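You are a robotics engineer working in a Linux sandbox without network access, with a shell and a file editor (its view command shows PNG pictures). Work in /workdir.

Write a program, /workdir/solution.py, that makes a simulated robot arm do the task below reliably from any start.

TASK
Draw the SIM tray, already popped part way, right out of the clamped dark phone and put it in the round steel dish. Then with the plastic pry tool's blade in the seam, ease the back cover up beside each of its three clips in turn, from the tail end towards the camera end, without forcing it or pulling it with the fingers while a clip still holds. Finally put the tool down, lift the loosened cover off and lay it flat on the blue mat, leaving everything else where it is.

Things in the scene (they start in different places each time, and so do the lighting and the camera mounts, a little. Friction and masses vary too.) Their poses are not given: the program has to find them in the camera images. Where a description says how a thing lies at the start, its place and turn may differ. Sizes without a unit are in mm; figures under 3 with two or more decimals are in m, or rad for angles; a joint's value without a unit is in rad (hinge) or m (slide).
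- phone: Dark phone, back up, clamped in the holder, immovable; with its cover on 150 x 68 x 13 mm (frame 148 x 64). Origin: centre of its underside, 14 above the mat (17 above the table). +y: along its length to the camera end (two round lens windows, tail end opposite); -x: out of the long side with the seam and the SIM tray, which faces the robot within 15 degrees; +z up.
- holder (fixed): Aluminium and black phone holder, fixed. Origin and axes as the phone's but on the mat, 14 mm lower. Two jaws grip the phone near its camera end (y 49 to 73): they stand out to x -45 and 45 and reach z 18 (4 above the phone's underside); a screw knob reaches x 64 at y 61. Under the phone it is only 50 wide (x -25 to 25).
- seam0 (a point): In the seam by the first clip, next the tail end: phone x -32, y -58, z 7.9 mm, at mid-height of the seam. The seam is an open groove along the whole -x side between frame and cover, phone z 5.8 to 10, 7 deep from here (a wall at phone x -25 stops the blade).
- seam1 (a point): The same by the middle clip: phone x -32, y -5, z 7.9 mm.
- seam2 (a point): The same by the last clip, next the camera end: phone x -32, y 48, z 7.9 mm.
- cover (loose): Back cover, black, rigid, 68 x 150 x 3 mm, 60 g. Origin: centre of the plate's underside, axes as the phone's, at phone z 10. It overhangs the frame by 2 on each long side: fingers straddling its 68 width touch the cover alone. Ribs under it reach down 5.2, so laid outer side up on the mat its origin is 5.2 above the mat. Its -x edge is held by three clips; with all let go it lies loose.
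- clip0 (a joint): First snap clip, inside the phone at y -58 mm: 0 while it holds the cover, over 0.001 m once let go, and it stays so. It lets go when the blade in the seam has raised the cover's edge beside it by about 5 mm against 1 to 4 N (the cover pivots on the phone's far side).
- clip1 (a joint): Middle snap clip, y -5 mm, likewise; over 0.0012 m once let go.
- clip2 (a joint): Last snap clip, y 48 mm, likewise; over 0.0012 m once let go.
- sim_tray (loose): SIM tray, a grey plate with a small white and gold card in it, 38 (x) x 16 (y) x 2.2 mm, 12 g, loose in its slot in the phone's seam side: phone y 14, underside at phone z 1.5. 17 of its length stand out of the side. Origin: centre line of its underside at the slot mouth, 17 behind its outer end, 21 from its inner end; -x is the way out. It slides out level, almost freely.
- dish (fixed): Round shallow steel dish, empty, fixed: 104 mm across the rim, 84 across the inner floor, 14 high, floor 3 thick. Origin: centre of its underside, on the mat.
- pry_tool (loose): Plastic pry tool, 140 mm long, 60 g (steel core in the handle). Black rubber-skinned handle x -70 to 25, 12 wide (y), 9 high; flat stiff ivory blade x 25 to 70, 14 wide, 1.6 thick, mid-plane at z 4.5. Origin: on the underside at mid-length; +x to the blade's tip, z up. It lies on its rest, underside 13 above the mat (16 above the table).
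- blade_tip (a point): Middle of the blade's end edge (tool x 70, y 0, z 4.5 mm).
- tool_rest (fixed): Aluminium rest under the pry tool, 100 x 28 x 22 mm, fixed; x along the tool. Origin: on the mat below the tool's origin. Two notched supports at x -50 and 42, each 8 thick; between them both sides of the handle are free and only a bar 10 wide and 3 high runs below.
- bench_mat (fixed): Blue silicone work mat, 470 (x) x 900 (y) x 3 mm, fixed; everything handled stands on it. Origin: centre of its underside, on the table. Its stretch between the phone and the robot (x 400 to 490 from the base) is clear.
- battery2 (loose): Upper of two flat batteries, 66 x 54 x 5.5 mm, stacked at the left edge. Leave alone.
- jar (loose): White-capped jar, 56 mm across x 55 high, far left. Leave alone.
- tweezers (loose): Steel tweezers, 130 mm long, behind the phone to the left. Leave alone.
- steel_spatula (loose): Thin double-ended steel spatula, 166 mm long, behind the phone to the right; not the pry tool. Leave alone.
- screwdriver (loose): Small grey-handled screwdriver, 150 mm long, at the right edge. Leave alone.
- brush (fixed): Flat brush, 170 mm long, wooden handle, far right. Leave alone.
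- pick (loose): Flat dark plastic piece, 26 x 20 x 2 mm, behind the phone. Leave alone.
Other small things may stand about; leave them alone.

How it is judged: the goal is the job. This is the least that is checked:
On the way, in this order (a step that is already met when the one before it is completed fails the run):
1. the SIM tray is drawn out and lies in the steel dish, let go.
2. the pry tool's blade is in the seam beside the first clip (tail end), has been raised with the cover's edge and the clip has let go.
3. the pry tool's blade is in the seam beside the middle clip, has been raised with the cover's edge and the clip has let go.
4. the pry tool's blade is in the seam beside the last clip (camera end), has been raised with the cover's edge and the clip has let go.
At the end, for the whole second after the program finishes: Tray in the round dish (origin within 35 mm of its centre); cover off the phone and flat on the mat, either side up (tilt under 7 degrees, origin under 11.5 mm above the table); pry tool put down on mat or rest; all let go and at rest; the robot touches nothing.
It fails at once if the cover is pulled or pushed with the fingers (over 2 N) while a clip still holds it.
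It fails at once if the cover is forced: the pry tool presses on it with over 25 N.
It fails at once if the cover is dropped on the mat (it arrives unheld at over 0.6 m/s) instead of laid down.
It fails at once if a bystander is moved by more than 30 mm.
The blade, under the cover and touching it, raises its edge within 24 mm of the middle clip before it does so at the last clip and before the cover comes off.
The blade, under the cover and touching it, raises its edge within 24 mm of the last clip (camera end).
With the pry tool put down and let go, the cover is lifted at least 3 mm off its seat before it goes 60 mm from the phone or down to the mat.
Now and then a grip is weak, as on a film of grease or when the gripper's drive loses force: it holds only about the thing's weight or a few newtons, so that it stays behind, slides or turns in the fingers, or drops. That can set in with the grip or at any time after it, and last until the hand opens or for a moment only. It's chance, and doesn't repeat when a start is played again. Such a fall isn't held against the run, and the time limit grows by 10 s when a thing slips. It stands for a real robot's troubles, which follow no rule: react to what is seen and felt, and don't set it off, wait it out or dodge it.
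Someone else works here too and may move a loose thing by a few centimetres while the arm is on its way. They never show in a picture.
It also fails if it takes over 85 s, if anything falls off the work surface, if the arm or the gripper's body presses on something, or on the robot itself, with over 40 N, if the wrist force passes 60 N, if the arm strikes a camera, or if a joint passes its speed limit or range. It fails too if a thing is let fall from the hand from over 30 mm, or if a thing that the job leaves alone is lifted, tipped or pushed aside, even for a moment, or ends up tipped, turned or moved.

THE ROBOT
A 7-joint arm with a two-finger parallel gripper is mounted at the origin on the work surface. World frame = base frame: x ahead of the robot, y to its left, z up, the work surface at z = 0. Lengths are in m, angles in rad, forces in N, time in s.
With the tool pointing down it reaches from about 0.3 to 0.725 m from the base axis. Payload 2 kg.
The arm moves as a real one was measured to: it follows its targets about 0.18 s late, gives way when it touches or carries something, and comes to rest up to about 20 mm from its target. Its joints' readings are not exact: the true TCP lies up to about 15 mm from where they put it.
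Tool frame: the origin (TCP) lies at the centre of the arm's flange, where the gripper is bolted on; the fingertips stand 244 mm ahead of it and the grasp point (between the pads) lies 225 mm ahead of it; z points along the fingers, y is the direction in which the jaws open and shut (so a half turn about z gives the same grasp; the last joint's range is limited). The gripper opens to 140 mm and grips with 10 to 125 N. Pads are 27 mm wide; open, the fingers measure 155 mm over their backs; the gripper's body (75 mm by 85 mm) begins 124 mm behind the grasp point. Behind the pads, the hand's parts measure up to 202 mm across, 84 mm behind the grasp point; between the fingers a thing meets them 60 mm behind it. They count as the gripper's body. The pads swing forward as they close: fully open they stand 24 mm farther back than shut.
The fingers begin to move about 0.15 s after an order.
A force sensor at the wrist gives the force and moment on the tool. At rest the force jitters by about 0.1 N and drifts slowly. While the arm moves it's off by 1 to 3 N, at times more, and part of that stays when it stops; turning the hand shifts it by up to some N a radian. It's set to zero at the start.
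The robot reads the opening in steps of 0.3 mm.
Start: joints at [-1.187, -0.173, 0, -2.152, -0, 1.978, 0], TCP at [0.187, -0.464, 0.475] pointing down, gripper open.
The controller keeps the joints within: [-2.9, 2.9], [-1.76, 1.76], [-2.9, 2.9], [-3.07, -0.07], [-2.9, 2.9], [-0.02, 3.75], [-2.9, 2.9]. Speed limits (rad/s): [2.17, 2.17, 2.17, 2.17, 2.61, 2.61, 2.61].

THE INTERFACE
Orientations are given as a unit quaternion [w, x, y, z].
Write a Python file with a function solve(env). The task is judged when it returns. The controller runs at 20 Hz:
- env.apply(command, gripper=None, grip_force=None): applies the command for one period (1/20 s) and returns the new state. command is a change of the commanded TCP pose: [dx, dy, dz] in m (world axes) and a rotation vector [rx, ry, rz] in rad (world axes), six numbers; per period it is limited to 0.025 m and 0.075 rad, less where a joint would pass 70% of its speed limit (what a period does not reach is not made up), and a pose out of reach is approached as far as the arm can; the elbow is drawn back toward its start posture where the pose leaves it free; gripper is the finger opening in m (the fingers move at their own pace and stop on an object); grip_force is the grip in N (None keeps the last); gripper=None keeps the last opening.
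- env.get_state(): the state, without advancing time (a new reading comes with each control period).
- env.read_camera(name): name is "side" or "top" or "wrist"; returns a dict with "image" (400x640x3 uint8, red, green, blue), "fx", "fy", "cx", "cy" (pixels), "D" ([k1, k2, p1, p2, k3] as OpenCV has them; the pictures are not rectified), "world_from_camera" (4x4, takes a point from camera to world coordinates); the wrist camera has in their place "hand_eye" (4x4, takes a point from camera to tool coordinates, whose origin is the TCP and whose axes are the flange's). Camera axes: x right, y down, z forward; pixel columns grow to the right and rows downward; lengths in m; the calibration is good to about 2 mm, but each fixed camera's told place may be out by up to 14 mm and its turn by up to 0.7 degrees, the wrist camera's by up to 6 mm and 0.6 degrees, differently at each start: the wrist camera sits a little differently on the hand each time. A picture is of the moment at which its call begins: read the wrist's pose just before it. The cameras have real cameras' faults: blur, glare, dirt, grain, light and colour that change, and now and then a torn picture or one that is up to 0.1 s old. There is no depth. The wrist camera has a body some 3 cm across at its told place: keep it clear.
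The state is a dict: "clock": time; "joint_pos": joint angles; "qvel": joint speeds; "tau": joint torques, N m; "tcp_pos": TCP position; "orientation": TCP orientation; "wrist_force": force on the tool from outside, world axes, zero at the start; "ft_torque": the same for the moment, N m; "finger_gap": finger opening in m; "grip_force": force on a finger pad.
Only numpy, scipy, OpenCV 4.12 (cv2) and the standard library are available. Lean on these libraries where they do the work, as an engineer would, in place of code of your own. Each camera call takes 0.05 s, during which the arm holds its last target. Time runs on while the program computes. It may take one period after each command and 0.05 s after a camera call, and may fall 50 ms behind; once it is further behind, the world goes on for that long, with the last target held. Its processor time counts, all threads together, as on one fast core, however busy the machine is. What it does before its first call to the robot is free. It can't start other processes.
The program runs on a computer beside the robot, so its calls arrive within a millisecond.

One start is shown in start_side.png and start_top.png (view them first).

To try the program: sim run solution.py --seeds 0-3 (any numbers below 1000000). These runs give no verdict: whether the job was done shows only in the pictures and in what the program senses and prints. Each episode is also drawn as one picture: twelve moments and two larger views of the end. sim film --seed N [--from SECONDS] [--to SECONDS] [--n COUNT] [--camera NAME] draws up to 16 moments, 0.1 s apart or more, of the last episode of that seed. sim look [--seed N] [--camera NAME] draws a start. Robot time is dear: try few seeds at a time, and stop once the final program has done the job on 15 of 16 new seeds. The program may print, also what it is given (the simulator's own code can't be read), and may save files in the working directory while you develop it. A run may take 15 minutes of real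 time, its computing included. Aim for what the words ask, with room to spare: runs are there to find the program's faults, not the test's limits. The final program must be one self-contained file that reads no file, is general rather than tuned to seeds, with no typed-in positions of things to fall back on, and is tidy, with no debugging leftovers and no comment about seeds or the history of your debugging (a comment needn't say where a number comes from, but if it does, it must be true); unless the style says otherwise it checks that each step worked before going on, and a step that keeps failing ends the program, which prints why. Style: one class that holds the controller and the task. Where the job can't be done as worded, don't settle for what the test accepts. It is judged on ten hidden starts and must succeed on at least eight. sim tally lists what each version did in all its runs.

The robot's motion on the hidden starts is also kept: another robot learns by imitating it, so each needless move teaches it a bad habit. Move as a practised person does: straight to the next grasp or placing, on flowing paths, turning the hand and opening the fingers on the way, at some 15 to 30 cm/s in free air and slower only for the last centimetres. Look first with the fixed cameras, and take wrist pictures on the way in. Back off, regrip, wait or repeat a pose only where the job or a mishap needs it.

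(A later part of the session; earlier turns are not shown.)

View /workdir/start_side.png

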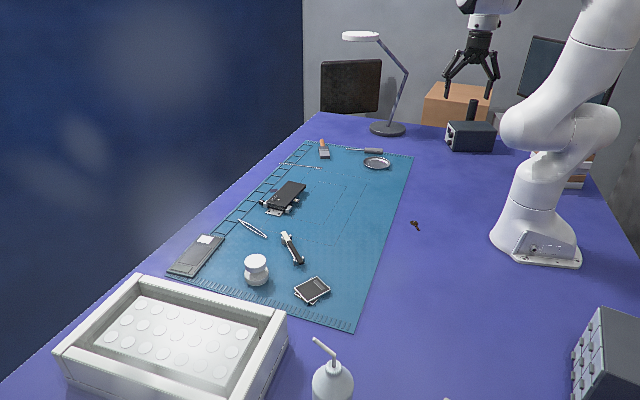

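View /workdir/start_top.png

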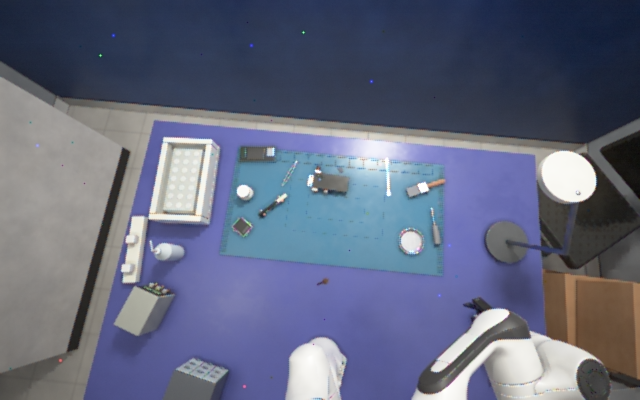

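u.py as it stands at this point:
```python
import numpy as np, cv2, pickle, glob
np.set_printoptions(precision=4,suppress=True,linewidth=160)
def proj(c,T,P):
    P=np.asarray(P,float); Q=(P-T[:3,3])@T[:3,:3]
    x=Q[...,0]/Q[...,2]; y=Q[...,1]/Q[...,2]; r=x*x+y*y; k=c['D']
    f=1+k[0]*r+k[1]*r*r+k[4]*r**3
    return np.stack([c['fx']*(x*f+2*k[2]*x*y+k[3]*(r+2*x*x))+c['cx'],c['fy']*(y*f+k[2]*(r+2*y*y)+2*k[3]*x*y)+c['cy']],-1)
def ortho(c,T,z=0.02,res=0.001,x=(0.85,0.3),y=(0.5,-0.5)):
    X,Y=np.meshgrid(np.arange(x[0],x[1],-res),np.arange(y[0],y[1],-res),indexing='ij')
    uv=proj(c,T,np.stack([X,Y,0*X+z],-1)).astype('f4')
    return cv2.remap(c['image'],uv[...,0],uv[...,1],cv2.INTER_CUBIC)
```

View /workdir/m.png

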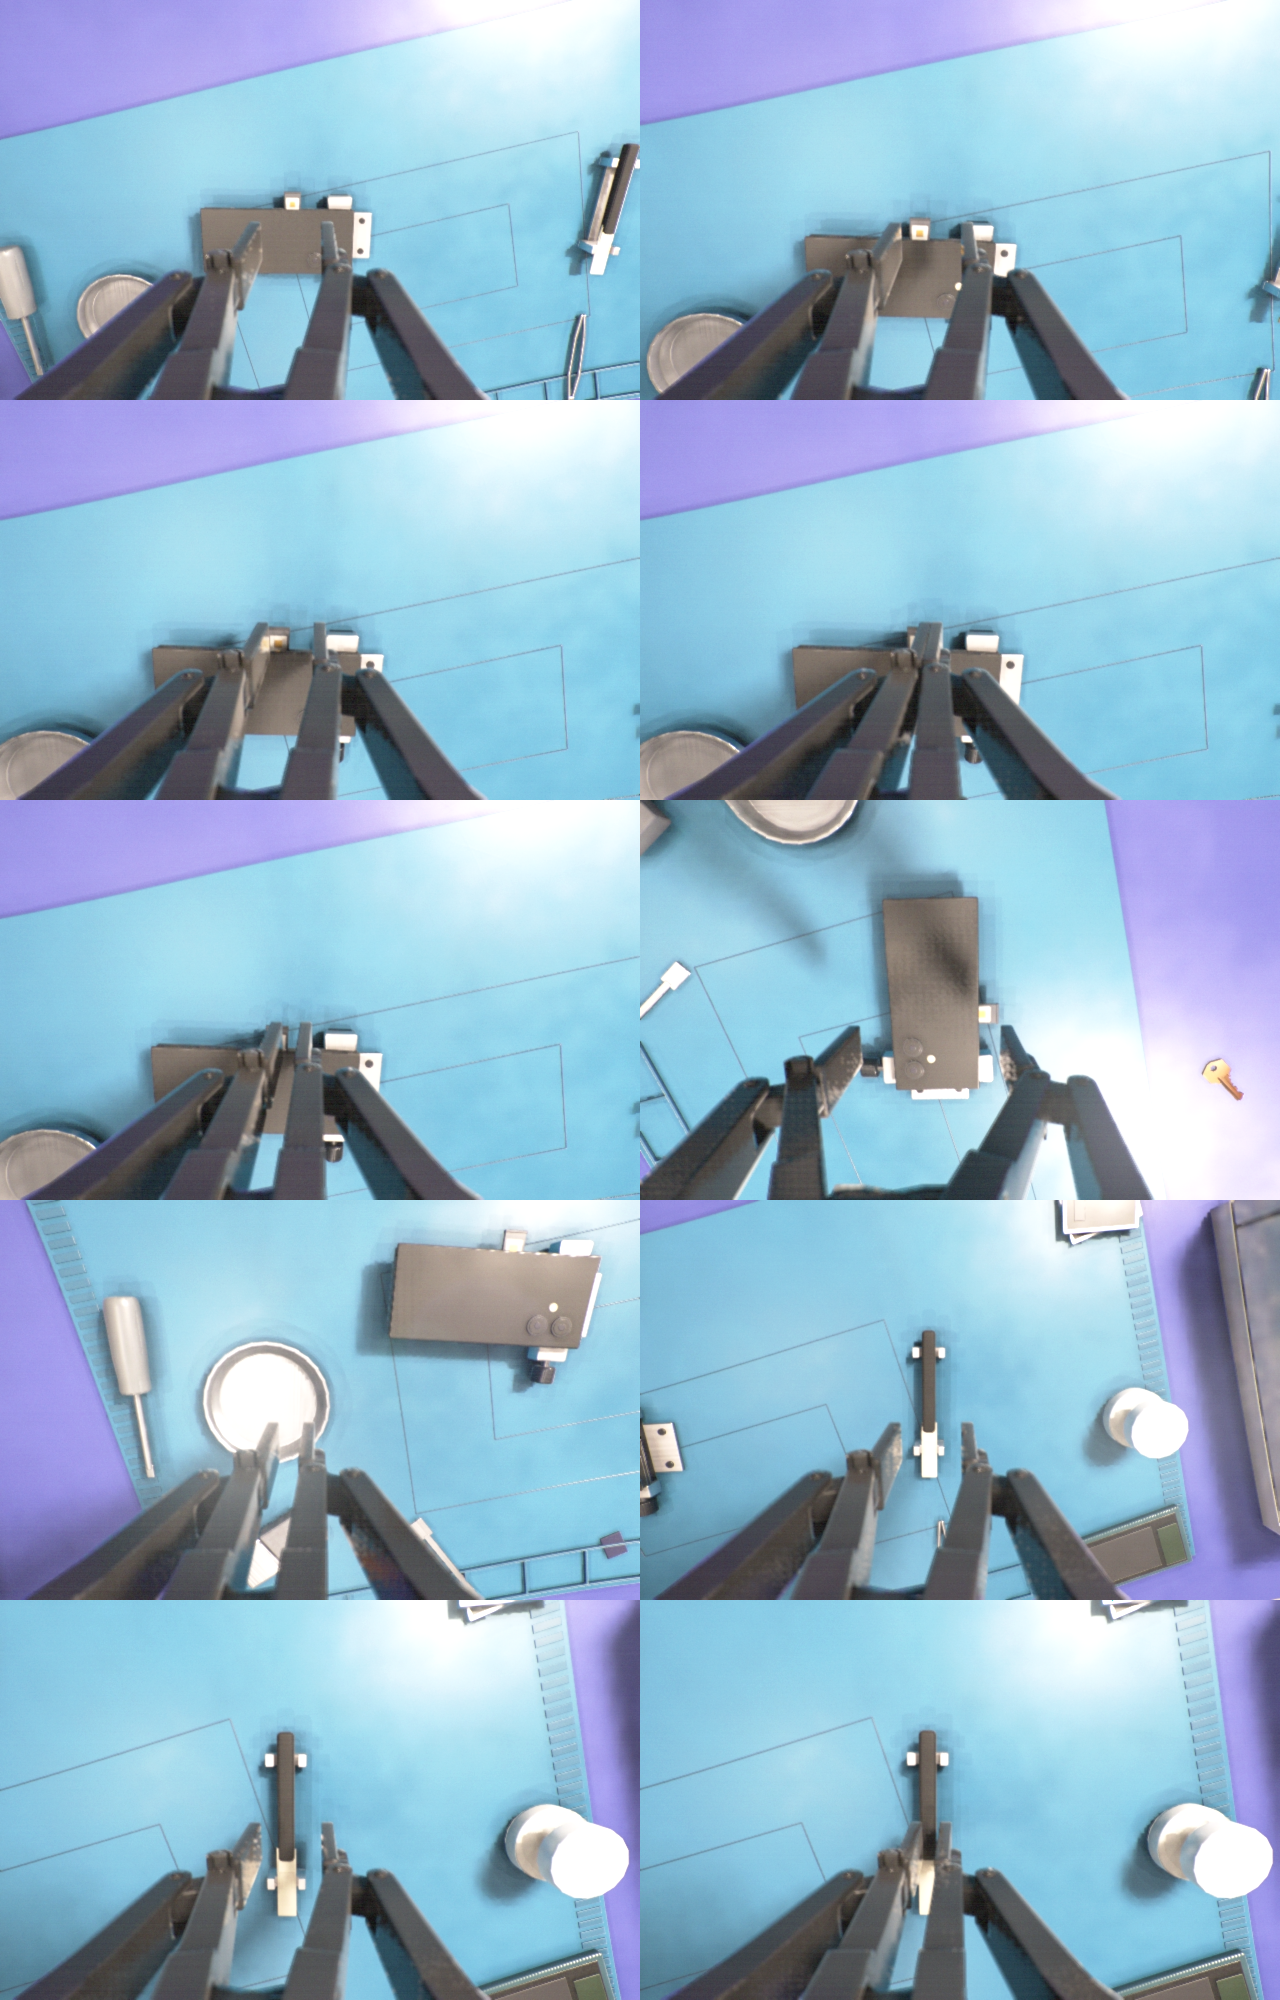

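```bash
cd /workdir; cat > kin.py <<'E'
import numpy as np
from scipy.spatial.transform import Rotation as R
DH=[(0,.333,0),(0,0,-np.pi/2),(0,.316,np.pi/2),(.0825,0,np.pi/2),(-.0825,.384,-np.pi/2),(0,0,np.pi/2),(.088,0,np.pi/2)]
def frames(q):
    T=np.eye(4);out=[]
    for (a,d,al),t in zip(DH,q):
        c,s,ca,sa=np.cos(t),np.sin(t),np.cos(al),np.sin(al)
        T=T@np.array([[c,-s,0,a],[s*ca,c*ca,-sa,-sa*d],[s*sa,c*sa,ca,ca*d],[0,0,0,1]]);out.append(T)
    return out
def fk(q):
    F=frames(q);T=F[-1].copy();T[:3,3]+=T[:3,2]*.107
    J=np.array([np.r_[np.cross(f[:3,2],T[:3,3]-f[:3,3]),f[:3,2]] for f in F]).T
    return T,J
E
python3 -c "
from u import *
from kin import *
log,pics=pickle.load(open('d/p1.pkl','rb'))
s=log[100][0];T,J=fk(s['joint_pos']);print(T[:3,3]-s['tcp_pos'])
for s,p,q in log[::4]:
  T,J=fk(s['joint_pos'])
  e=np.r_[p-s['tcp_pos'],(R.from_quat(q)*R.from_quat(np.roll(s['orientation'],-1)).inv()).as_rotvec()]
  print('%.2f'%s['clock'],np.round(s['joint_pos'],4),np.round(np.linalg.pinv(J)@e*1e3,1),np.round(s['tau'],2))
"
```

```text
[-0.  0. -0.]
0.10 [-1.187  -0.1737 -0.     -2.1554  0.      1.9784  0.    ] [ 0.1 -0.1  0.1 -0.1  0.   0.  -0. ] [ -0.   -25.81  -0.21  24.41   0.65   2.71   0.01]
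0.30 [-1.187  -0.1737  0.     -2.1556  0.      1.9784 -0.    ] [  6.4  -9.8   5.9 -14.2   1.1   4.6  -3.9] [  0.75 -25.95   0.57  24.13   0.71   2.69  -0.11]
0.50 [-1.1821 -0.1737  0.0064 -2.1623 -0.      1.9784  0.    ] [ 26.2 -47.2  23.6 -62.8   6.2  22.7 -19. ] [  2.5  -27.66   2.16  23.65   0.93   2.95  -0.46]
0.70 [-1.1504 -0.1863  0.0316 -2.1966  0.      1.9872 -0.0029] [  49.3  -94.6   41.2 -120.3   18.7   46.2  -41.3] [  2.82 -28.3    2.32  23.62   1.52   3.03  -0.6 ]
0.90 [-1.0853 -0.2301  0.0798 -2.2708  0.0125  2.0148 -0.0167] [  71.8 -105.9   55.4 -138.2   32.4   57.4  -54.1] [  2.42 -25.84   1.48  23.55   1.5    3.02  -0.61]
1.10 [-0.9881 -0.2787  0.1474 -2.355   0.0407  2.0545 -0.0317] [  87.5  -72.9   64.3 -107.8   39.5   59.8  -56. ] [  1.56 -22.81  -0.15  23.54   1.42   3.06  -0.6 ]
1.30 [-0.8722 -0.2958  0.2244 -2.4134  0.0689  2.1047 -0.0388] [ 85.1 -15.3  63.4 -48.9  35.1  54.3 -51.6] [  0.51 -20.93  -1.85  23.71   1.34   3.1   -0.58]
1.50 [-0.7633 -0.2865  0.2958 -2.4368  0.0817  2.1529 -0.0398] [ 62.9  49.   51.5  11.9  20.3  45.1 -43.8] [ -0.43 -18.4   -3.24  23.47   1.33   3.17  -0.48]
1.70 [-0.6777 -0.2461  0.3445 -2.4345  0.0817  2.2004 -0.0399] [ 32.6  73.5  31.3  50.5   0.6  21.4 -35.1] [ -0.77 -19.85  -3.59  25.36   0.55   3.18  -0.52]
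1.90 [-0.6205 -0.1949  0.3623 -2.4115  0.0817  2.2259 -0.0422] [  8.6  51.8  11.   48.3 -15.2   3.3 -27.2] [ -0.7  -21.97  -3.1   24.91  -0.28   3.17  -0.52]
2.10 [-0.5939 -0.1626  0.3617 -2.3893  0.078   2.2314 -0.0449] [ -2.3  23.1  -1.1  28.8 -16.1  -2.3 -22.2] [ -0.01 -23.09  -3.53  24.63  -0.34   3.15  -0.51]
2.30 [-0.5753 -0.1546  0.3445 -2.3831  0.0728  2.2314 -0.0458] [ -2.6  16.   -1.8  22.6 -14.2  -2.3 -18.8] [  0.6  -23.09  -2.63  24.66  -0.35   3.07  -0.52]
2.50 [-0.5541 -0.1545  0.3215 -2.383   0.0688  2.2314 -0.046 ] [ -1.8  17.   -0.5  22.4 -14.2  -2.1 -15.6] [  0.67 -23.15  -2.45  24.61  -0.34   3.05  -0.45]
2.70 [-0.5327 -0.1543  0.3004 -2.383   0.0655  2.2314 -0.046 ] [ -2.   17.7  -0.2  22.4 -14.7  -2.  -12.8] [  0.57 -23.34  -2.44  24.59  -0.32   3.06  -0.39]
2.90 [-0.5128 -0.1534  0.2807 -2.383   0.0624  2.2314 -0.046 ] [ -2.1  17.6   0.   22.3 -15.   -1.8 -10.2] [  0.58 -23.58  -2.34  24.6   -0.33   3.06  -0.33]
3.15 [-0.4902 -0.1522  0.2579 -2.383   0.0588  2.2314 -0.046 ] [ -2.   17.3   0.5  22.1 -15.4  -1.5  -7.2] [  0.51 -23.83  -2.14  24.61  -0.33   3.08  -0.28]
3.35 [-0.4767 -0.151   0.2445 -2.383   0.0567  2.2315 -0.046 ] [ -1.4  23.4   2.4   9.1 -16.4  18.2  -3.1] [  0.63 -23.52  -2.12  23.94  -0.34   3.17  -0.22]
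3.55 [-0.4609 -0.1384  0.2309 -2.3843  0.0533  2.2456 -0.046 ] [  0.1  32.3   5.8 -27.2 -18.5  62.5   5.8] [  0.61 -22.92  -1.91  21.32  -0.36   3.08  -0.03]
3.75 [-0.4445 -0.1077  0.2196 -2.41    0.0481  2.302  -0.046 ] [  0.7  33.5   7.2 -40.2 -22.1  76.   17.9] [  0.62 -24.38  -1.67  21.51  -0.39   3.09   0.23]
3.95 [-0.4283 -0.0693  0.2093 -2.4465  0.0414  2.3717 -0.046 ] [  0.3  19.7   5.2 -21.7 -24.   48.1  27.8] [  0.55 -26.56  -1.46  21.99  -0.38   3.18   0.46]
4.15 [-0.4137 -0.0445  0.1975 -2.4642  0.0372  2.4092 -0.046 ] [ -0.2  -1.    2.9  -5.6 -22.8  16.1  30.8] [  0.54 -27.44  -1.25  21.7   -0.4    3.2    0.5 ]
4.35 [-0.4009 -0.0414  0.1849 -2.4654  0.0362  2.4134 -0.046 ] [ -0.2  -4.    2.7  -4.4 -22.9  12.   31.6] [  0.56 -26.95  -1.17  21.16  -0.43   3.13   0.51]
4.55 [-0.389  -0.0414  0.173  -2.4654  0.0355  2.4138 -0.0457] [ -0.2  -3.9   2.7  -4.4 -23.   11.6  31.9] [  0.56 -27.01  -1.16  21.17  -0.41   3.14   0.5 ]
4.75 [-0.378  -0.0414  0.162  -2.4654  0.0347  2.4138 -0.0451] [ -0.2  -3.9   2.7  -4.4 -23.   11.6  31.9] [  0.58 -27.07  -1.13  21.15  -0.42   3.13   0.52]
4.95 [-0.3678 -0.0414  0.1517 -2.4654  0.034   2.4138 -0.0446] [ -0.2  -3.8   2.7  -4.4 -23.   11.6  31.9] [  0.57 -27.11  -1.12  21.15  -0.44   3.14   0.51]
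5.20 [-0.3561 -0.0414  0.14   -2.4654  0.0332  2.4138 -0.044 ] [ -0.2  -3.6   2.7  -4.4 -23.   11.8  31.9] [  0.53 -27.17  -1.06  21.15  -0.43   3.13   0.51]
5.40 [-0.3491 -0.0414  0.133  -2.4654  0.0325  2.4141 -0.0435] [ -0.2   5.5   2.8  -7.6 -24.2  23.7  32.7] [  0.57 -26.63  -1.12  20.72  -0.44   3.16   0.52]
5.60 [-0.3413 -0.0379  0.1252 -2.4695  0.0305  2.4251 -0.0418] [ -0.2  24.6   2.9 -11.1 -26.2  42.6  33.7] [  0.54 -25.63  -1.1   20.11  -0.46   3.1    0.51]
5.80 [-0.3336 -0.0183  0.1176 -2.4786  0.0266  2.4546 -0.039 ] [  0.3  23.6   1.9  -6.5 -26.3  36.   33.9] [  0.57 -26.87  -0.99  20.35  -0.43   3.14   0.51]
6.00 [-0.3265  0.004   0.1102 -2.482   0.024   2.477  -0.0376] [  1.3   4.4   0.9  -3.2 -24.9  16.8  33.5] [  0.58 -28.3   -0.85  20.46  -0.44   3.16   0.5 ]
6.20 [-0.3198  0.0095  0.1034 -2.482   0.0238  2.4811 -0.0375] [  1.5  -1.1   0.8  -3.2 -24.7  12.7  33.5] [  0.57 -28.01  -0.84  20.27  -0.44   3.12   0.51]
6.40 [-0.3134  0.0095  0.0973 -2.482   0.0238  2.4814 -0.0375] [  1.4  -1.1   0.7  -3.2 -24.6  12.4  33.4] [  0.55 -28.04  -0.87  20.27  -0.46   3.14   0.51]
6.60 [-0.3076  0.0095  0.0915 -2.482   0.0238  2.4814 -0.0374] [  1.4  -1.1   0.7  -3.2 -24.5  12.4  33.3] [  0.55 -28.08  -0.86  20.27  -0.46   3.15   0.51]
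6.80 [-0.3023  0.0095  0.0861 -2.482   0.0238  2.4814 -0.0374] [  1.4  -1.1   0.7  -3.2 -24.5  12.4  33.3] [  0.57 -28.09  -0.86  20.28  -0.46   3.14   0.5 ]
7.05 [-0.2961  0.0095  0.08   -2.482   0.0238  2.4814 -0.0374] [  1.4  -1.1   0.7  -3.2 -24.4  12.4  33.2] [  0.53 -28.12  -0.84  20.29  -0.45   3.15   0.5 ]
7.25 [-0.2925  0.0095  0.0763 -2.482   0.0238  2.4814 -0.0374] [  1.4  -1.1   0.7  -3.2 -24.3  12.4  33.2] [  0.57 -28.12  -0.87  20.28  -0.45   3.15   0.51]
7.45 [-0.2884  0.0095  0.0722 -2.482   0.0238  2.4814 -0.0374] [  1.4  -1.1   0.7  -3.2 -24.3  12.4  33.1] [  0.56 -28.13  -0.87  20.28  -0.44   3.14   0.52]
7.65 [-0.2844  0.0095  0.0682 -2.482   0.0238  2.4814 -0.0374] [  1.4  -1.1   0.7  -3.2 -24.2  12.4  33.1] [  0.56 -28.14  -0.87  20.28  -0.45   3.15   0.49]
7.85 [-0.2807  0.0095  0.0645 -2.482   0.0238  2.4814 -0.0374] [  1.4  -1.1   0.7  -3.2 -24.2  12.4  33.1] [  0.56 -28.15  -0.87  20.28  -0.44   3.14   0.51]
8.05 [-0.2772  0.0095  0.061  -2.482   0.0238  2.4814 -0.0374] [  1.4  -1.1   0.7  -3.2 -24.1  12.4  33. ] [  0.55 -28.16  -0.87  20.28  -0.45   3.14   0.51]
8.30 [-0.2733  0.0095  0.0571 -2.482   0.0238  2.4814 -0.0374] [  1.4  -1.1   0.7  -3.2 -24.1  12.4  33. ] [  0.55 -28.18  -0.86  20.27  -0.45   3.13   0.51]
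8.50 [-0.2709  0.0095  0.0548 -2.482   0.0238  2.4815 -0.0374] [  1.6   0.2   0.8  -1.5 -24.2  12.   33.3] [  0.57 -28.16  -0.86  20.33  -0.43   3.15   0.5 ]
8.70 [-0.2681  0.0095  0.0522 -2.482   0.0238  2.4818 -0.0373] [  1.8   4.    1.    3.4 -24.5  10.6  34. ] [  0.59 -28.08  -0.86  20.57  -0.44   3.16   0.5 ]
8.90 [-0.2651  0.0095  0.05   -2.482   0.0238  2.4826 -0.0365] [  1.8   8.5   1.    9.2 -24.9   8.5  34.4] [  0.58 -27.94  -0.88  20.94  -0.45   3.15   0.5 ]
9.10 [-0.2622  0.0095  0.048  -2.482   0.0238  2.4834 -0.0356] [  1.5  11.2   0.8  12.6 -25.1   6.9  34.1] [  0.55 -27.85  -0.88  21.21  -0.45   3.15   0.51]
9.30 [-0.2597  0.0095  0.0459 -2.482   0.0238  2.4839 -0.0352] [  1.3  11.5   0.6  13.  -25.1   6.4  33.8] [  0.55 -27.83  -0.9   21.29  -0.45   3.15   0.51]
9.50 [-0.2576  0.0095  0.0438 -2.482   0.0238  2.4839 -0.0352] [  1.3  11.5   0.6  13.  -25.    6.3  33.7] [  0.58 -27.84  -0.87  21.28  -0.44   3.14   0.5 ]
9.70 [-0.2556  0.0095  0.0418 -2.482   0.0238  2.4839 -0.0352] [  1.4  11.5   0.6  13.  -24.9   6.3  33.6] [  0.56 -27.85  -0.87  21.29  -0.45   3.15   0.5 ]
9.90 [-0.2538  0.0095  0.0399 -2.482   0.0238  2.4839 -0.0352] [  1.4  11.5   0.6  13.  -24.9   6.3  33.6] [  0.55 -27.86  -0.88  21.29  -0.44   3.15   0.5 ]
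10.10 [-0.252   0.0095  0.0382 -2.482   0.0238  2.4839 -0.0352] [  1.4  11.5   0.6  13.  -24.8   6.3  33.5] [  0.56 -27.85  -0.88  21.29  -0.46   3.14   0.5 ]
10.35 [-0.2501  0.0095  0.0363 -2.482   0.0238  2.4839 -0.0352] [  1.4  11.5   0.6  13.  -24.8   6.3  33.5] [  0.55 -27.86  -0.87  21.3   -0.45   3.15   0.5 ]
10.55 [-0.2489  0.0095  0.0351 -2.482   0.0238  2.4839 -0.0352] [  1.3  10.2   0.5  11.3 -24.6   6.7  33.2] [  0.55 -27.87  -0.88  21.23  -0.44   3.15   0.5 ]
10.75 [-0.2477  0.0095  0.0337 -2.482   0.0238  2.4839 -0.0352] [  1.    6.4   0.3   6.4 -24.3   7.7  32.3] [  0.55 -27.94  -0.89  20.97  -0.45   3.13   0.48]
10.95 [-0.2468  0.0095  0.0321 -2.482   0.0238  2.4839 -0.0352] [  1.    1.9   0.2   0.6 -24.    9.   31.2] [  0.56 -28.05  -0.88  20.56  -0.45   3.08   0.47]
11.15 [-0.2461  0.0095  0.0306 -2.482   0.0238  2.4839 -0.0352] [  1.1  -0.8   0.4  -2.8 -23.9   9.8  30.6] [  0.57 -28.13  -0.86  20.26  -0.45   3.04   0.45]
11.35 [-0.2452  0.0095  0.0293 -2.482   0.0238  2.4839 -0.0352] [  1.3  -1.1   0.6  -3.2 -23.8   9.9  30.5] [  0.58 -28.15  -0.86  20.17  -0.45   3.03   0.45]
11.55 [-0.2443  0.0095  0.0284 -2.482   0.0238  2.4839 -0.0352] [  1.3  -1.1   0.6  -3.2 -23.8   9.9  30.5] [  0.57 -28.15  -0.88  20.19  -0.45   3.03   0.45]
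11.75 [-0.2434  0.0095  0.0275 -2.482   0.0238  2.4839 -0.0352] [  1.3  -1.1   0.6  -3.2 -23.8   9.9  30.5] [  0.56 -28.16  -0.88  20.17  -0.45   3.03   0.45]
11.95 [-0.2425  0.0095  0.0267 -2.482   0.0238  2.4839 -0.0352] [  1.3  -1.1   0.6  -3.2 -23.8   9.9  30.5] [  0.56 -28.15  -0.88  20.17  -0.46   3.03   0.46]
12.15 [-0.2418  0.0095  0.0259 -2.482   0.0238  2.4839 -0.0352] [  1.3  -1.1   0.6  -3.2 -23.8   9.9  30.5] [  0.57 -28.17  -0.88  20.19  -0.45   3.02   0.45]
12.35 [-0.2411  0.0095  0.0252 -2.482   0.0238  2.4839 -0.0352] [  1.3  -1.1   0.6  -3.2 -23.8   9.8  30.5] [  0.56 -28.16  -0.86  20.18  -0.46   3.03   0.46]
12.55 [-0.2404  0.0095  0.0245 -2.482   0.0238  2.4839 -0.0352] [  1.3  -2.2   0.6  -2.9 -23.7   8.4  30.5] [  0.54 -28.23  -0.88  20.22  -0.45   3.02   0.45]
12.75 [-0.2398  0.0095  0.0239 -2.482   0.0238  2.4839 -0.0352] [  1.3  -5.6   0.5  -2.1 -23.7   4.3  30.5] [  0.57 -28.53  -0.88  20.42  -0.45   2.98   0.45]
12.95 [-0.2392  0.0095  0.0234 -2.482   0.0238  2.4839 -0.0352] [  1.2  -9.5   0.5  -1.2 -23.7  -0.6  30.6] [  0.56 -28.99  -0.87  20.72  -0.45   2.92   0.45]
13.15 [-0.2386  0.0095  0.0229 -2.482   0.0238  2.4839 -0.0352] [  1.2 -11.8   0.5  -0.7 -23.7  -3.4  30.6] [  0.56 -29.35  -0.88  20.97  -0.44   2.88   0.46]
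13.35 [-0.2381  0.0095  0.0224 -2.482   0.0238  2.4839 -0.0352] [  1.2 -12.1   0.5  -0.6 -23.7  -3.8  30.6] [  0.56 -29.44  -0.89  21.01  -0.45   2.86   0.45]
13.55 [-0.2377  0.0095  0.022  -2.482   0.0238  2.4839 -0.0352] [  1.2 -12.1   0.5  -0.6 -23.7  -3.8  30.6] [  0.56 -29.45  -0.88  21.02  -0.44   2.86   0.44]
13.75 [-0.2372  0.0095  0.0215 -2.482   0.0238  2.4839 -0.0352] [  1.2 -12.1   0.5  -0.6 -23.7  -3.8  30.6] [  0.56 -29.45  -0.88  21.02  -0.44   2.87   0.45]
13.95 [-0.2368  0.0095  0.0211 -2.482   0.0238  2.4839 -0.0352] [  1.2 -12.1   0.5  -0.6 -23.7  -3.8  30.6] [  0.56 -29.46  -0.87  21.03  -0.46   2.87   0.44]
14.15 [-0.2365  0.0095  0.0208 -2.482   0.0238  2.4839 -0.0352] [  1.2 -12.1   0.5  -0.6 -23.7  -3.8  30.6] [  0.57 -29.45  -0.87  21.03  -0.45   2.86   0.44]
14.35 [-0.2361  0.0095  0.0204 -2.482   0.0238  2.4839 -0.0352] [  1.2 -12.1   0.5  -0.6 -23.7  -3.7  30.6] [  0.56 -29.45  -0.87  21.02  -0.45   2.87   0.44]
14.55 [-0.2358  0.0095  0.0201 -2.482   0.0238  2.4839 -0.0352] [  1.2 -11.    0.5  -0.9 -23.7  -2.3  30.6] [  0.55 -29.39  -0.88  20.99  -0.44   2.88   0.44]
14.75 [-0.2355  0.0095  0.0198 -2.482   0.0238  2.4839 -0.0352] [  1.2  -7.6   0.5  -1.7 -23.7   1.8  30.5] [  0.57 -29.07  -0.88  20.79  -0.44   2.91   0.44]
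14.95 [-0.2353  0.0095  0.0195 -2.482   0.0238  2.4839 -0.0352] [  1.2  -3.7   0.5  -2.6 -23.7   6.7  30.5] [  0.56 -28.62  -0.89  20.46  -0.45   2.98   0.45]
15.15 [-0.2351  0.0095  0.0192 -2.482   0.0238  2.4839 -0.0352] [  1.3  -1.4   0.6  -3.1 -23.7   9.5  30.4] [  0.55 -28.28  -0.89  20.23  -0.44   3.02   0.45]
15.35 [-0.2348  0.0095  0.019  -2.482   0.0238  2.4839 -0.0352] [  1.3  -1.1   0.6  -3.2 -23.7   9.9  30.4] [  0.56 -28.18  -0.88  20.17  -0.45   3.03   0.46]
15.55 [-0.2346  0.0095  0.0188 -2.482   0.0238  2.4839 -0.0352] [  1.3  -1.1   0.6  -3.2 -23.7   9.9  30.4] [  0.56 -28.17  -0.89  20.18  -0.44   3.03   0.45]
15.75 [-0.2344  0.0095  0.0186 -2.482   0.0238  2.4839 -0.0352] [  1.3  -1.1   0.6  -3.2 -23.7   9.9  30.4] [  0.55 -28.19  -0.89  20.18  -0.45   3.04   0.44]
15.95 [-0.2342  0.0095  0.0184 -2.482   0.0238  2.4839 -0.0352] [  1.3  -1.1   0.6  -3.2 -23.7   9.8  30.4] [  0.57 -28.18  -0.87  20.17  -0.44   3.03   0.45]
16.15 [-0.2341  0.0095  0.0182 -2.482   0.0238  2.4839 -0.0352] [  1.3  -1.1   0.6  -3.2 -23.7   9.9  30.4] [  0.57 -28.16  -0.86  20.18  -0.46   3.03   0.46]
16.35 [-0.2339  0.0095  0.018  -2.482   0.0238  2.4839 -0.0352] [  1.3  -1.1   0.6  -3.2 -23.7   9.9  30.4] [  0.57 -28.19  -0.88  20.19  -0.43   3.05   0.45]
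16.55 [-0.2337  0.0095  0.0179 -2.482   0.0238  2.4839 -0.0352] [  1.8  -1.4   1.1  -3.6 -23.6  10.   31.5] [  0.59 -28.17  -0.85  20.17  -0.44   3.03   0.45]
16.75 [-0.2328  0.0095  0.0179 -2.482   0.0238  2.4839 -0.0352] [  2.9  -2.2   2.1  -4.6 -23.6  10.2  34.6] [  0.63 -28.2   -0.75  20.1   -0.42   3.03   0.5 ]
16.95 [-0.23    0.0095  0.0179 -2.482   0.0238  2.4839 -0.0332] [  3.4  -3.2   2.6  -5.9 -23.5  10.5  36.3] [  0.59 -28.22  -0.64  20.02  -0.43   3.01   0.5 ]
17.15 [-0.2266  0.0095  0.0179 -2.482   0.0238  2.4839 -0.0298] [  2.8  -3.7   2.   -6.6 -23.5  10.7  35.1] [  0.51 -28.22  -0.62  19.96  -0.43   3.     0.5 ]
17.35 [-0.2247  0.0095  0.0179 -2.482   0.0238  2.4839 -0.028 ] [  1.9  -3.8   1.2  -6.6 -23.5  10.7  33.5] [  0.5  -28.24  -0.65  19.94  -0.43   3.     0.52]
17.55 [-0.2245  0.0095  0.0179 -2.482   0.0238  2.4839 -0.0278] [  1.9  -3.8   1.1  -6.6 -23.5  10.7  33.3] [  0.55 -28.24  -0.65  19.94  -0.42   3.01   0.5 ]
17.75 [-0.2245  0.0095  0.0179 -2.482   0.0238  2.4839 -0.0278] [  1.9  -3.8   1.1  -6.6 -23.5  10.7  33.3] [  0.55 -28.25  -0.66  19.94  -0.43   3.     0.52]
17.95 [-0.2245  0.0095  0.0179 -2.482   0.0238  2.4839 -0.0278] [  1.9  -3.8   1.1  -6.6 -23.5  10.7  33.3] [  0.57 -28.23  -0.69  19.94  -0.41   3.     0.51]
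18.15 [-0.2244  0.0095  0.0179 -2.482   0.0238  2.4839 -0.0277] [  1.8  -3.8   1.1  -6.6 -23.5  10.7  33.3] [  0.57 -28.23  -0.71  19.93  -0.42   3.01   0.51]
18.35 [-0.2243  0.0095  0.0179 -2.482   0.0238  2.4839 -0.0276] [  1.8  -3.8   1.   -6.6 -23.5  10.6  33.2] [  0.56 -28.24  -0.73  19.93  -0.44   3.01   0.52]
18.55 [-0.2242  0.0095  0.0179 -2.482   0.0238  2.4839 -0.0276] [  1.2  -3.5   0.5  -6.3 -23.6  10.6  32.1] [  0.51 -28.23  -0.81  19.96  -0.41   3.02   0.51]
18.75 [-0.2242  0.0095  0.0176 -2.482   0.0238  2.4839 -0.0276] [ -0.3  -2.7  -0.9  -5.2 -23.6  10.3  29. ] [  0.33 -28.23  -0.96  20.    -0.44   3.02   0.46]
18.95 [-0.2242  0.0095  0.0153 -2.482   0.0238  2.4839 -0.0276] [ -1.   -1.7  -1.6  -4.  -23.6   9.9  25.3] [  0.26 -28.2   -0.91  20.09  -0.46   3.04   0.37]
19.15 [-0.2242  0.0095  0.0125 -2.482   0.0233  2.4839 -0.0276] [ -0.7  -1.2  -1.3  -3.2 -23.2   9.8  23.1] [  0.21 -28.19  -0.83  20.17  -0.47   3.03   0.32]
19.35 [-0.2242  0.0095  0.011  -2.482   0.0231  2.4839 -0.0276] [ -0.1  -1.1  -0.7  -3.1 -22.9   9.7  22.8] [  0.19 -28.19  -0.83  20.18  -0.48   3.04   0.29]
19.55 [-0.2242  0.0095  0.0109 -2.482   0.0231  2.4839 -0.0276] [  0.   -1.1  -0.6  -3.2 -22.9   9.7  22.8] [  0.17 -28.2   -0.86  20.18  -0.46   3.04   0.31]
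19.75 [-0.2242  0.0095  0.0109 -2.482   0.0231  2.4839 -0.0276] [ -0.   -1.1  -0.6  -3.1 -22.9   9.7  22.8] [  0.17 -28.2   -0.86  20.18  -0.47   3.03   0.31]
19.95 [-0.2242  0.0095  0.0109 -2.482   0.0231  2.4839 -0.0276] [  0.   -1.1  -0.6  -3.1 -22.9   9.7  22.8] [  0.17 -28.19  -0.84  20.18  -0.47   3.03   0.31]
20.15 [-0.2242  0.0095  0.0109 -2.482   0.0231  2.4839 -0.0276] [  0.   -1.1  -0.6  -3.1 -22.9   9.7  22.8] [  0.16 -28.19  -0.83  20.19  -0.47   3.05   0.31]
20.35 [-0.2242  0.0095  0.0109 -2.482   0.0231  2.4839 -0.0276] [ -0.   -1.1  -0.6  -3.1 -22.9   9.7  22.5] [  0.17 -28.19  -0.83  20.18  -0.46   3.04   0.29]
20.55 [-0.2242  0.0095  0.0109 -2.482   0.0221  2.4839 -0.0276] [ -0.4   0.4  -0.7   0.7 -22.3   7.2 -11.2] [  0.3  -28.22  -0.66  20.32  -0.49   3.04  -0.02]
20.75 [-0.2242  0.0095  0.0109 -2.482   0.0152  2.4839 -0.0488] [  -2.     6.1   -0.9   15.   -16.3   -2.  -119.7] [  0.46 -28.44  -0.46  21.23  -0.46   3.07  -0.69]
20.95 [-0.2242  0.0095  0.0109 -2.4803  0.015   2.4839 -0.1841] [  -4.2   16.5   -2.    39.3  -16.9  -18.  -221.3] [  0.02 -28.46  -0.78  22.39  -0.34   2.9   -0.69]
21.15 [-0.2242  0.0109  0.0101 -2.466   0.015   2.4839 -0.4228] [  -6.5   29.2   -3.    59.3  -14.4  -38.5 -295.3] [ -0.52 -27.89  -0.87  22.27  -0.19   2.15  -0.65]
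21.35 [-0.2247  0.0215  0.0083 -2.4374  0.015   2.4742 -0.7149] [  -9.6   34.    -1.7   67.3  -12.1  -50.2 -331.5] [ -0.99 -28.69  -0.8   22.48  -0.09   2.07  -0.6 ]
21.55 [-0.2291  0.0374  0.0083 -2.4012  0.015   2.4529 -1.0162] [ -11.2   31.8    1.2   63.3  -13.   -47.2 -309.3] [ -1.01 -29.55  -0.32  22.57  -0.05   2.08  -0.54]
21.75 [-0.2348  0.0525  0.0083 -2.3687  0.015   2.4335 -1.2818] [  -9.1   26.2    2.9   52.3  -14.5  -39.6 -227.9] [ -0.86 -30.31   0.25  22.69  -0.09   2.09  -0.46]
21.95 [-0.2379  0.0635  0.0083 -2.3464  0.015   2.4206 -1.4562] [  -5.7   19.2    1.8   39.1  -15.5  -31.3 -130. ] [ -0.88 -30.83   0.47  22.78  -0.14   2.08  -0.4 ]
22.15 [-0.2382  0.0692  0.0083 -2.3363  0.015   2.4152 -1.5293] [ -3.4  13.9  -0.2  30.  -15.9 -26.1 -64.7] [ -0.85 -31.11   0.47  22.9   -0.21   2.09  -0.46]
22.35 [-0.2382  0.0707  0.0083 -2.3345  0.015   2.4144 -1.544 ] [ -2.8  12.4  -0.7  28.2 -15.9 -25.2 -49.9] [ -0.72 -31.16   0.46  23.04  -0.26   2.08  -0.5 ]
22.55 [-0.2382  0.0707  0.0083 -2.3345  0.015   2.4144 -1.5462] [ -2.8  12.4  -0.8  28.1 -15.9 -25.1 -47.7] [ -0.65 -31.15   0.42  23.03  -0.25   2.1   -0.51]
22.75 [-0.2382  0.0707  0.0083 -2.3345  0.015   2.4143 -1.5465] [ -2.7  12.4  -0.8  28.1 -16.  -25.1 -47.4] [ -0.61 -31.14   0.36  23.02  -0.25   2.08  -0.5 ]
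22.95 [-0.2382  0.0707  0.0083 -2.3345  0.015   2.4143 -1.5466] [ -2.7  12.4  -0.8  28.1 -16.  -25.1 -47.3] [ -0.57 -31.15   0.29  23.04  -0.25   2.1   -0.51]
23.20 [-0.2382  0.0707  0.0083 -2.3345  0.015   2.4143 -1.5466] [ -2.8  12.4  -0.8  28.2 -15.9 -25.1 -47. ] [ -0.52 -31.15   0.24  23.04  -0.25   2.09  -0.52]
23.40 [-0.2382  0.0708  0.0083 -2.3342  0.015   2.4142 -1.5466] [ -5.1  17.2  -5.2  34.9 -15.7 -27.1 -20.5] [ -1.05 -31.1   -0.43  23.15  -0.07   2.11  -0.17]
23.60 [-0.2431  0.0745  0.0066 -2.3276  0.015   2.4119 -1.5348] [-11.1  32.4 -18.4  56.  -14.8 -33.1  70.2] [ -1.92 -31.12  -1.8   23.45   0.36   2.14   0.68]
23.80 [-0.2537  0.0905 -0.0107 -2.3015  0.015   2.4032 -1.4322] [-15.3  53.2 -31.2  84.1 -10.  -41.7 153.8] [ -1.98 -31.65  -1.84  23.61   0.5    2.16   0.7 ]
24.00 [-0.2683  0.1247 -0.0425 -2.2485  0.015   2.3863 -1.2437] [-14.6  72.2 -40.5 110.4   2.2 -51.3 209.2] [ -1.82 -33.01  -1.78  23.77   0.89   2.12   0.66]
24.20 [-0.285   0.1762 -0.082  -2.1707  0.0163  2.3609 -1.0128] [ -9.4  82.9 -43.6 126.9  21.3 -60.  235.1] [ -1.5  -35.08  -1.69  23.88   1.4    2.11   0.63]
24.40 [-0.3004  0.2377 -0.1215 -2.0787  0.0326  2.3295 -0.7787] [ -2.7  80.6 -40.  126.   28.7 -63.  222.2] [ -1.03 -37.5   -1.64  23.99   1.34   2.06   0.59]
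24.60 [-0.313   0.2972 -0.1527 -1.9903  0.0515  2.2982 -0.5693] [ -0.1  63.9 -28.  104.4  27.4 -58.1 161.1] [ -0.67 -39.8   -1.73  24.1    1.32   2.05   0.5 ]
24.80 [-0.325   0.3417 -0.1675 -1.9246  0.0633  2.2747 -0.4277] [ -0.5  38.1 -12.8  69.   20.2 -46.8  84.1] [ -0.46 -41.46  -1.86  24.23   1.3    2.04   0.45]
25.00 [-0.3341  0.3637 -0.1684 -1.8922  0.0654  2.2634 -0.3641] [ -1.8  17.8  -2.   40.5  14.5 -36.8  30.2] [ -0.65 -42.19  -1.45  24.45   1.26   2.05   0.45]
25.20 [-0.3367  0.3682 -0.1675 -1.8851  0.0653  2.2605 -0.3494] [ -2.4  13.2   0.5  33.5  12.9 -33.8  16.4] [ -1.08 -42.08  -1.08  24.62   1.05   2.05   0.49]
25.40 [-0.345   0.3682 -0.1582 -1.8842  0.0653  2.2601 -0.3457] [ -1.6  12.7  -0.5  32.5   8.9 -33.2  15.4] [ -1.13 -42.17  -1.09  24.64   0.78   2.06   0.52]
25.60 [-0.3554  0.3682 -0.1472 -1.8838  0.0653  2.2601 -0.3442] [ -0.1  12.2  -1.8  32.1   4.2 -33.   17. ] [ -1.07 -42.27  -0.92  24.67   0.54   2.09   0.51]
25.80 [-0.3651  0.3682 -0.1369 -1.8834  0.0653  2.2601 -0.343 ] [  1.4  11.7  -3.1  31.6  -0.2 -32.8  18.7] [ -1.06 -42.35  -0.79  24.66   0.32   2.1    0.5 ]
26.05 [-0.376   0.3682 -0.1252 -1.883   0.0654  2.2601 -0.3416] [  3.   11.2  -4.6  31.1  -5.1 -32.5  20.6] [ -1.04 -42.41  -0.7   24.68   0.12   2.09   0.51]
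26.25 [-0.3822  0.3682 -0.1182 -1.8829  0.0653  2.2601 -0.3402] [  8.8   4.6  -4.2  22.3  -9.5 -29.8  28.9] [ -0.72 -42.59  -0.27  24.55  -0.08   2.08   0.52]
26.45 [-0.3846  0.3682 -0.108  -1.8829  0.0653  2.2601 -0.33  ] [ 25.8 -21.3  -1.4 -12.9 -18.7 -19.4  52.6] [  0.39 -43.44   0.44  23.5   -0.36   2.08   0.54]
26.65 [-0.382   0.3664 -0.0839 -1.886   0.0586  2.2601 -0.2946] [ 49.5 -68.6   3.8 -76.1 -29.2  -0.2  86. ] [  2.91 -45.25   1.82  22.28  -0.38   2.16   0.48]
26.85 [-0.3495  0.3379 -0.0583 -1.9239  0.0462  2.2601 -0.2233] [  67.7 -102.7   13.2 -119.4  -33.3   19.9  116.8] [  3.12 -44.67   2.52  22.51  -0.38   2.68   0.47]
27.05 [-0.2881  0.282  -0.0246 -1.9883  0.0317  2.2601 -0.113 ] [  75.4 -105.7   24.6 -123.5  -32.7   30.3  139.9] [  2.29 -42.05   2.22  22.29  -0.39   3.01   0.47]
27.25 [-0.2106  0.2233  0.02   -2.0516  0.0187  2.2604  0.0261] [ 76.8 -86.2  35.3 -96.2 -29.7  26.9 154.1] [  1.6  -39.59   1.95  22.28  -0.36   3.09   0.45]
27.45 [-0.1249  0.1819  0.0714 -2.0918  0.0085  2.2604  0.1806] [ 73.3 -54.3  39.9 -50.9 -27.4  11.6 156. ] [  0.93 -37.92   1.51  22.41  -0.35   2.91   0.45]
27.65 [-0.038   0.1667  0.1209 -2.0998 -0.0012  2.2604  0.3341] [ 64.9 -21.1  35.7  -3.3 -28.3 -11.4 144. ] [  0.26 -37.32   1.1   23.25  -0.36   2.55   0.45]
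27.85 [ 0.0424  0.165   0.1592 -2.0956 -0.012   2.2604  0.4691] [ 51.9  12.4  25.7  47.3 -29.5 -36.2 120.1] [ -0.36 -36.36   0.74  25.01  -0.32   2.23   0.44]
28.05 [ 0.1096  0.1685  0.1809 -2.0719 -0.0218  2.2514  0.5717] [ 36.2  39.   13.8  72.  -29.1 -47.3  88.8] [ -0.72 -34.69   0.54  24.6   -0.31   2.03   0.45]
28.25 [ 0.1582  0.1869  0.1869 -2.035  -0.0282  2.2345  0.6353] [ 21.1  38.    3.3  63.2 -24.9 -41.9  57.2] [ -0.8  -35.73   0.58  24.54  -0.31   2.03   0.48]
28.45 [ 0.1828  0.2066  0.1869 -2.0082 -0.0301  2.2257  0.6633] [ 10.   22.6  -3.6  44.1 -21.7 -36.5  35.3] [ -0.38 -37.06   0.21  24.78  -0.29   2.04   0.49]
28.65 [ 0.1909  0.2151  0.1834 -1.998  -0.0301  2.2228  0.6683] [  6.8  14.   -5.2  34.2 -20.  -33.8  29.1] [  0.28 -37.38   0.41  24.9   -0.12   2.05   0.5 ]
28.85 [ 0.2002  0.2158  0.1717 -1.9963 -0.0301  2.2219  0.6683] [  7.1  13.   -3.6  32.5 -17.1 -32.8  27.1] [  0.66 -37.37   0.7   24.91   0.03   2.05   0.43]
29.05 [ 0.2114  0.2158  0.16   -1.9958 -0.0301  2.2218  0.6683] [  6.4  12.6  -3.   32.  -13.9 -32.7  24.9] [  0.52 -37.48   0.51  24.92   0.16   2.06   0.42]
29.25 [ 0.2222  0.2158  0.1491 -1.9955 -0.0301  2.2218  0.6683] [  5.5  12.2  -2.6  31.7 -10.8 -32.7  22.8] [  0.48 -37.58   0.4   24.94   0.3    2.06   0.39]
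29.45 [ 0.232   0.2158  0.139  -1.9953 -0.0301  2.2218  0.6683] [  4.8  11.9  -2.1  31.5  -8.1 -32.6  20.9] [  0.5  -37.65   0.34  24.93   0.41   2.06   0.39]
29.70 [ 0.242   0.2158  0.1286 -1.9951 -0.0301  2.2218  0.6683] [  4.2  14.   -1.6  29.4  -5.7 -28.4  19.2] [  0.51 -37.63   0.26  24.87   0.51   2.08   0.37]
29.90 [ 0.2496  0.2182  0.1207 -1.9951 -0.0301  2.2218  0.6683] [ 4.5 30.1 -2.1 14.9 -6.8  4.7 19.9] [  0.49 -36.38   0.18  23.62   0.54   2.5    0.36]
30.10 [ 0.2582  0.2388  0.1117 -1.9951 -0.0301  2.2289  0.6683] [ 5.  43.  -3.2 -7.5 -9.4 53.5 21.5] [  0.45 -36.33   0.17  21.96   0.44   3.19   0.39]
30.30 [ 0.2668  0.2826  0.1023 -2.001  -0.0301  2.2757  0.6683] [  6.1  31.8  -4.3 -14.5 -11.1  52.3  22.5] [  0.52 -38.98   0.4   22.03   0.29   3.08   0.4 ]
30.50 [ 0.2745  0.3231  0.0937 -2.0095 -0.0301  2.3204  0.6683] [ 6.3  3.8 -4.3 -8.2 -9.6 22.6 21.5] [  0.54 -41.73   0.58  22.66   0.27   3.19   0.38]
30.70 [ 0.2809  0.337   0.087  -2.0103 -0.0301  2.3332  0.6683] [  5.6 -10.1  -3.6  -7.4  -7.   10.   19.9] [  0.53 -41.32   0.53  22.24   0.39   3.18   0.36]
30.90 [ 0.2863  0.337   0.0818 -2.0103 -0.0301  2.3343  0.6683] [  4.8 -10.2  -3.   -7.4  -4.9   8.9  18.5] [  0.47 -41.3    0.39  22.19   0.48   3.11   0.35]
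31.10 [ 0.2913  0.337   0.0767 -2.0103 -0.0301  2.3345  0.6683] [  4.  -10.3  -2.4  -7.4  -2.9   8.7  17.1] [  0.48 -41.36   0.35  22.22   0.57   3.13   0.33]
31.30 [ 0.2959  0.337   0.0719 -2.0103 -0.0301  2.3346  0.6683] [  3.4 -10.4  -1.8  -7.4  -1.1   8.7  15.9] [  0.48 -41.4    0.3   22.23   0.67   3.14   0.33]
31.50 [ 0.3001  0.337   0.0675 -2.0103 -0.0301  2.3347  0.6683] [  2.9 -10.5  -1.2  -7.4   0.6   8.6  14.8] [  0.5  -41.42   0.24  22.23   0.75   3.14   0.32]
31.75 [ 0.3045  0.337   0.063  -2.0103 -0.0301  2.3348  0.6683] [  2.2 -10.6  -0.7  -7.4   2.3   8.5  13.6] [  0.5  -41.44   0.2   22.24   0.83   3.15   0.3 ]
31.95 [ 0.3077  0.337   0.0597 -2.0103 -0.0301  2.3349  0.6683] [  1.8 -10.6  -0.2  -7.4   3.6   8.4  12.8] [  0.49 -41.46   0.17  22.25   0.9    3.14   0.3 ]
32.15 [ 0.311   0.337   0.0563 -2.0103 -0.0301  2.335   0.6683] [  1.4 -10.7   0.2  -7.4   4.9   8.4  11.9] [  0.49 -41.48   0.13  22.25   0.95   3.14   0.29]
32.35 [ 0.3141  0.337   0.0532 -2.0103 -0.0301  2.335   0.6683] [  0.9 -10.7   0.6  -7.4   6.1   8.3  11. ] [  0.48 -41.5    0.1   22.25   1.04   3.14   0.29]
32.55 [ 0.3169  0.337   0.0502 -2.0103 -0.0301  2.3351  0.6683] [  0.6 -10.8   1.   -7.4   7.3   8.3  10.3] [  0.49 -41.52   0.07  22.26   1.08   3.14   0.27]
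32.75 [ 0.3195  0.337   0.0475 -2.0103 -0.0301  2.3351  0.6683] [  0.2 -10.8   1.3  -7.4   8.3   8.3   9.6] [  0.49 -41.52   0.03  22.25   1.12   3.14   0.27]
```

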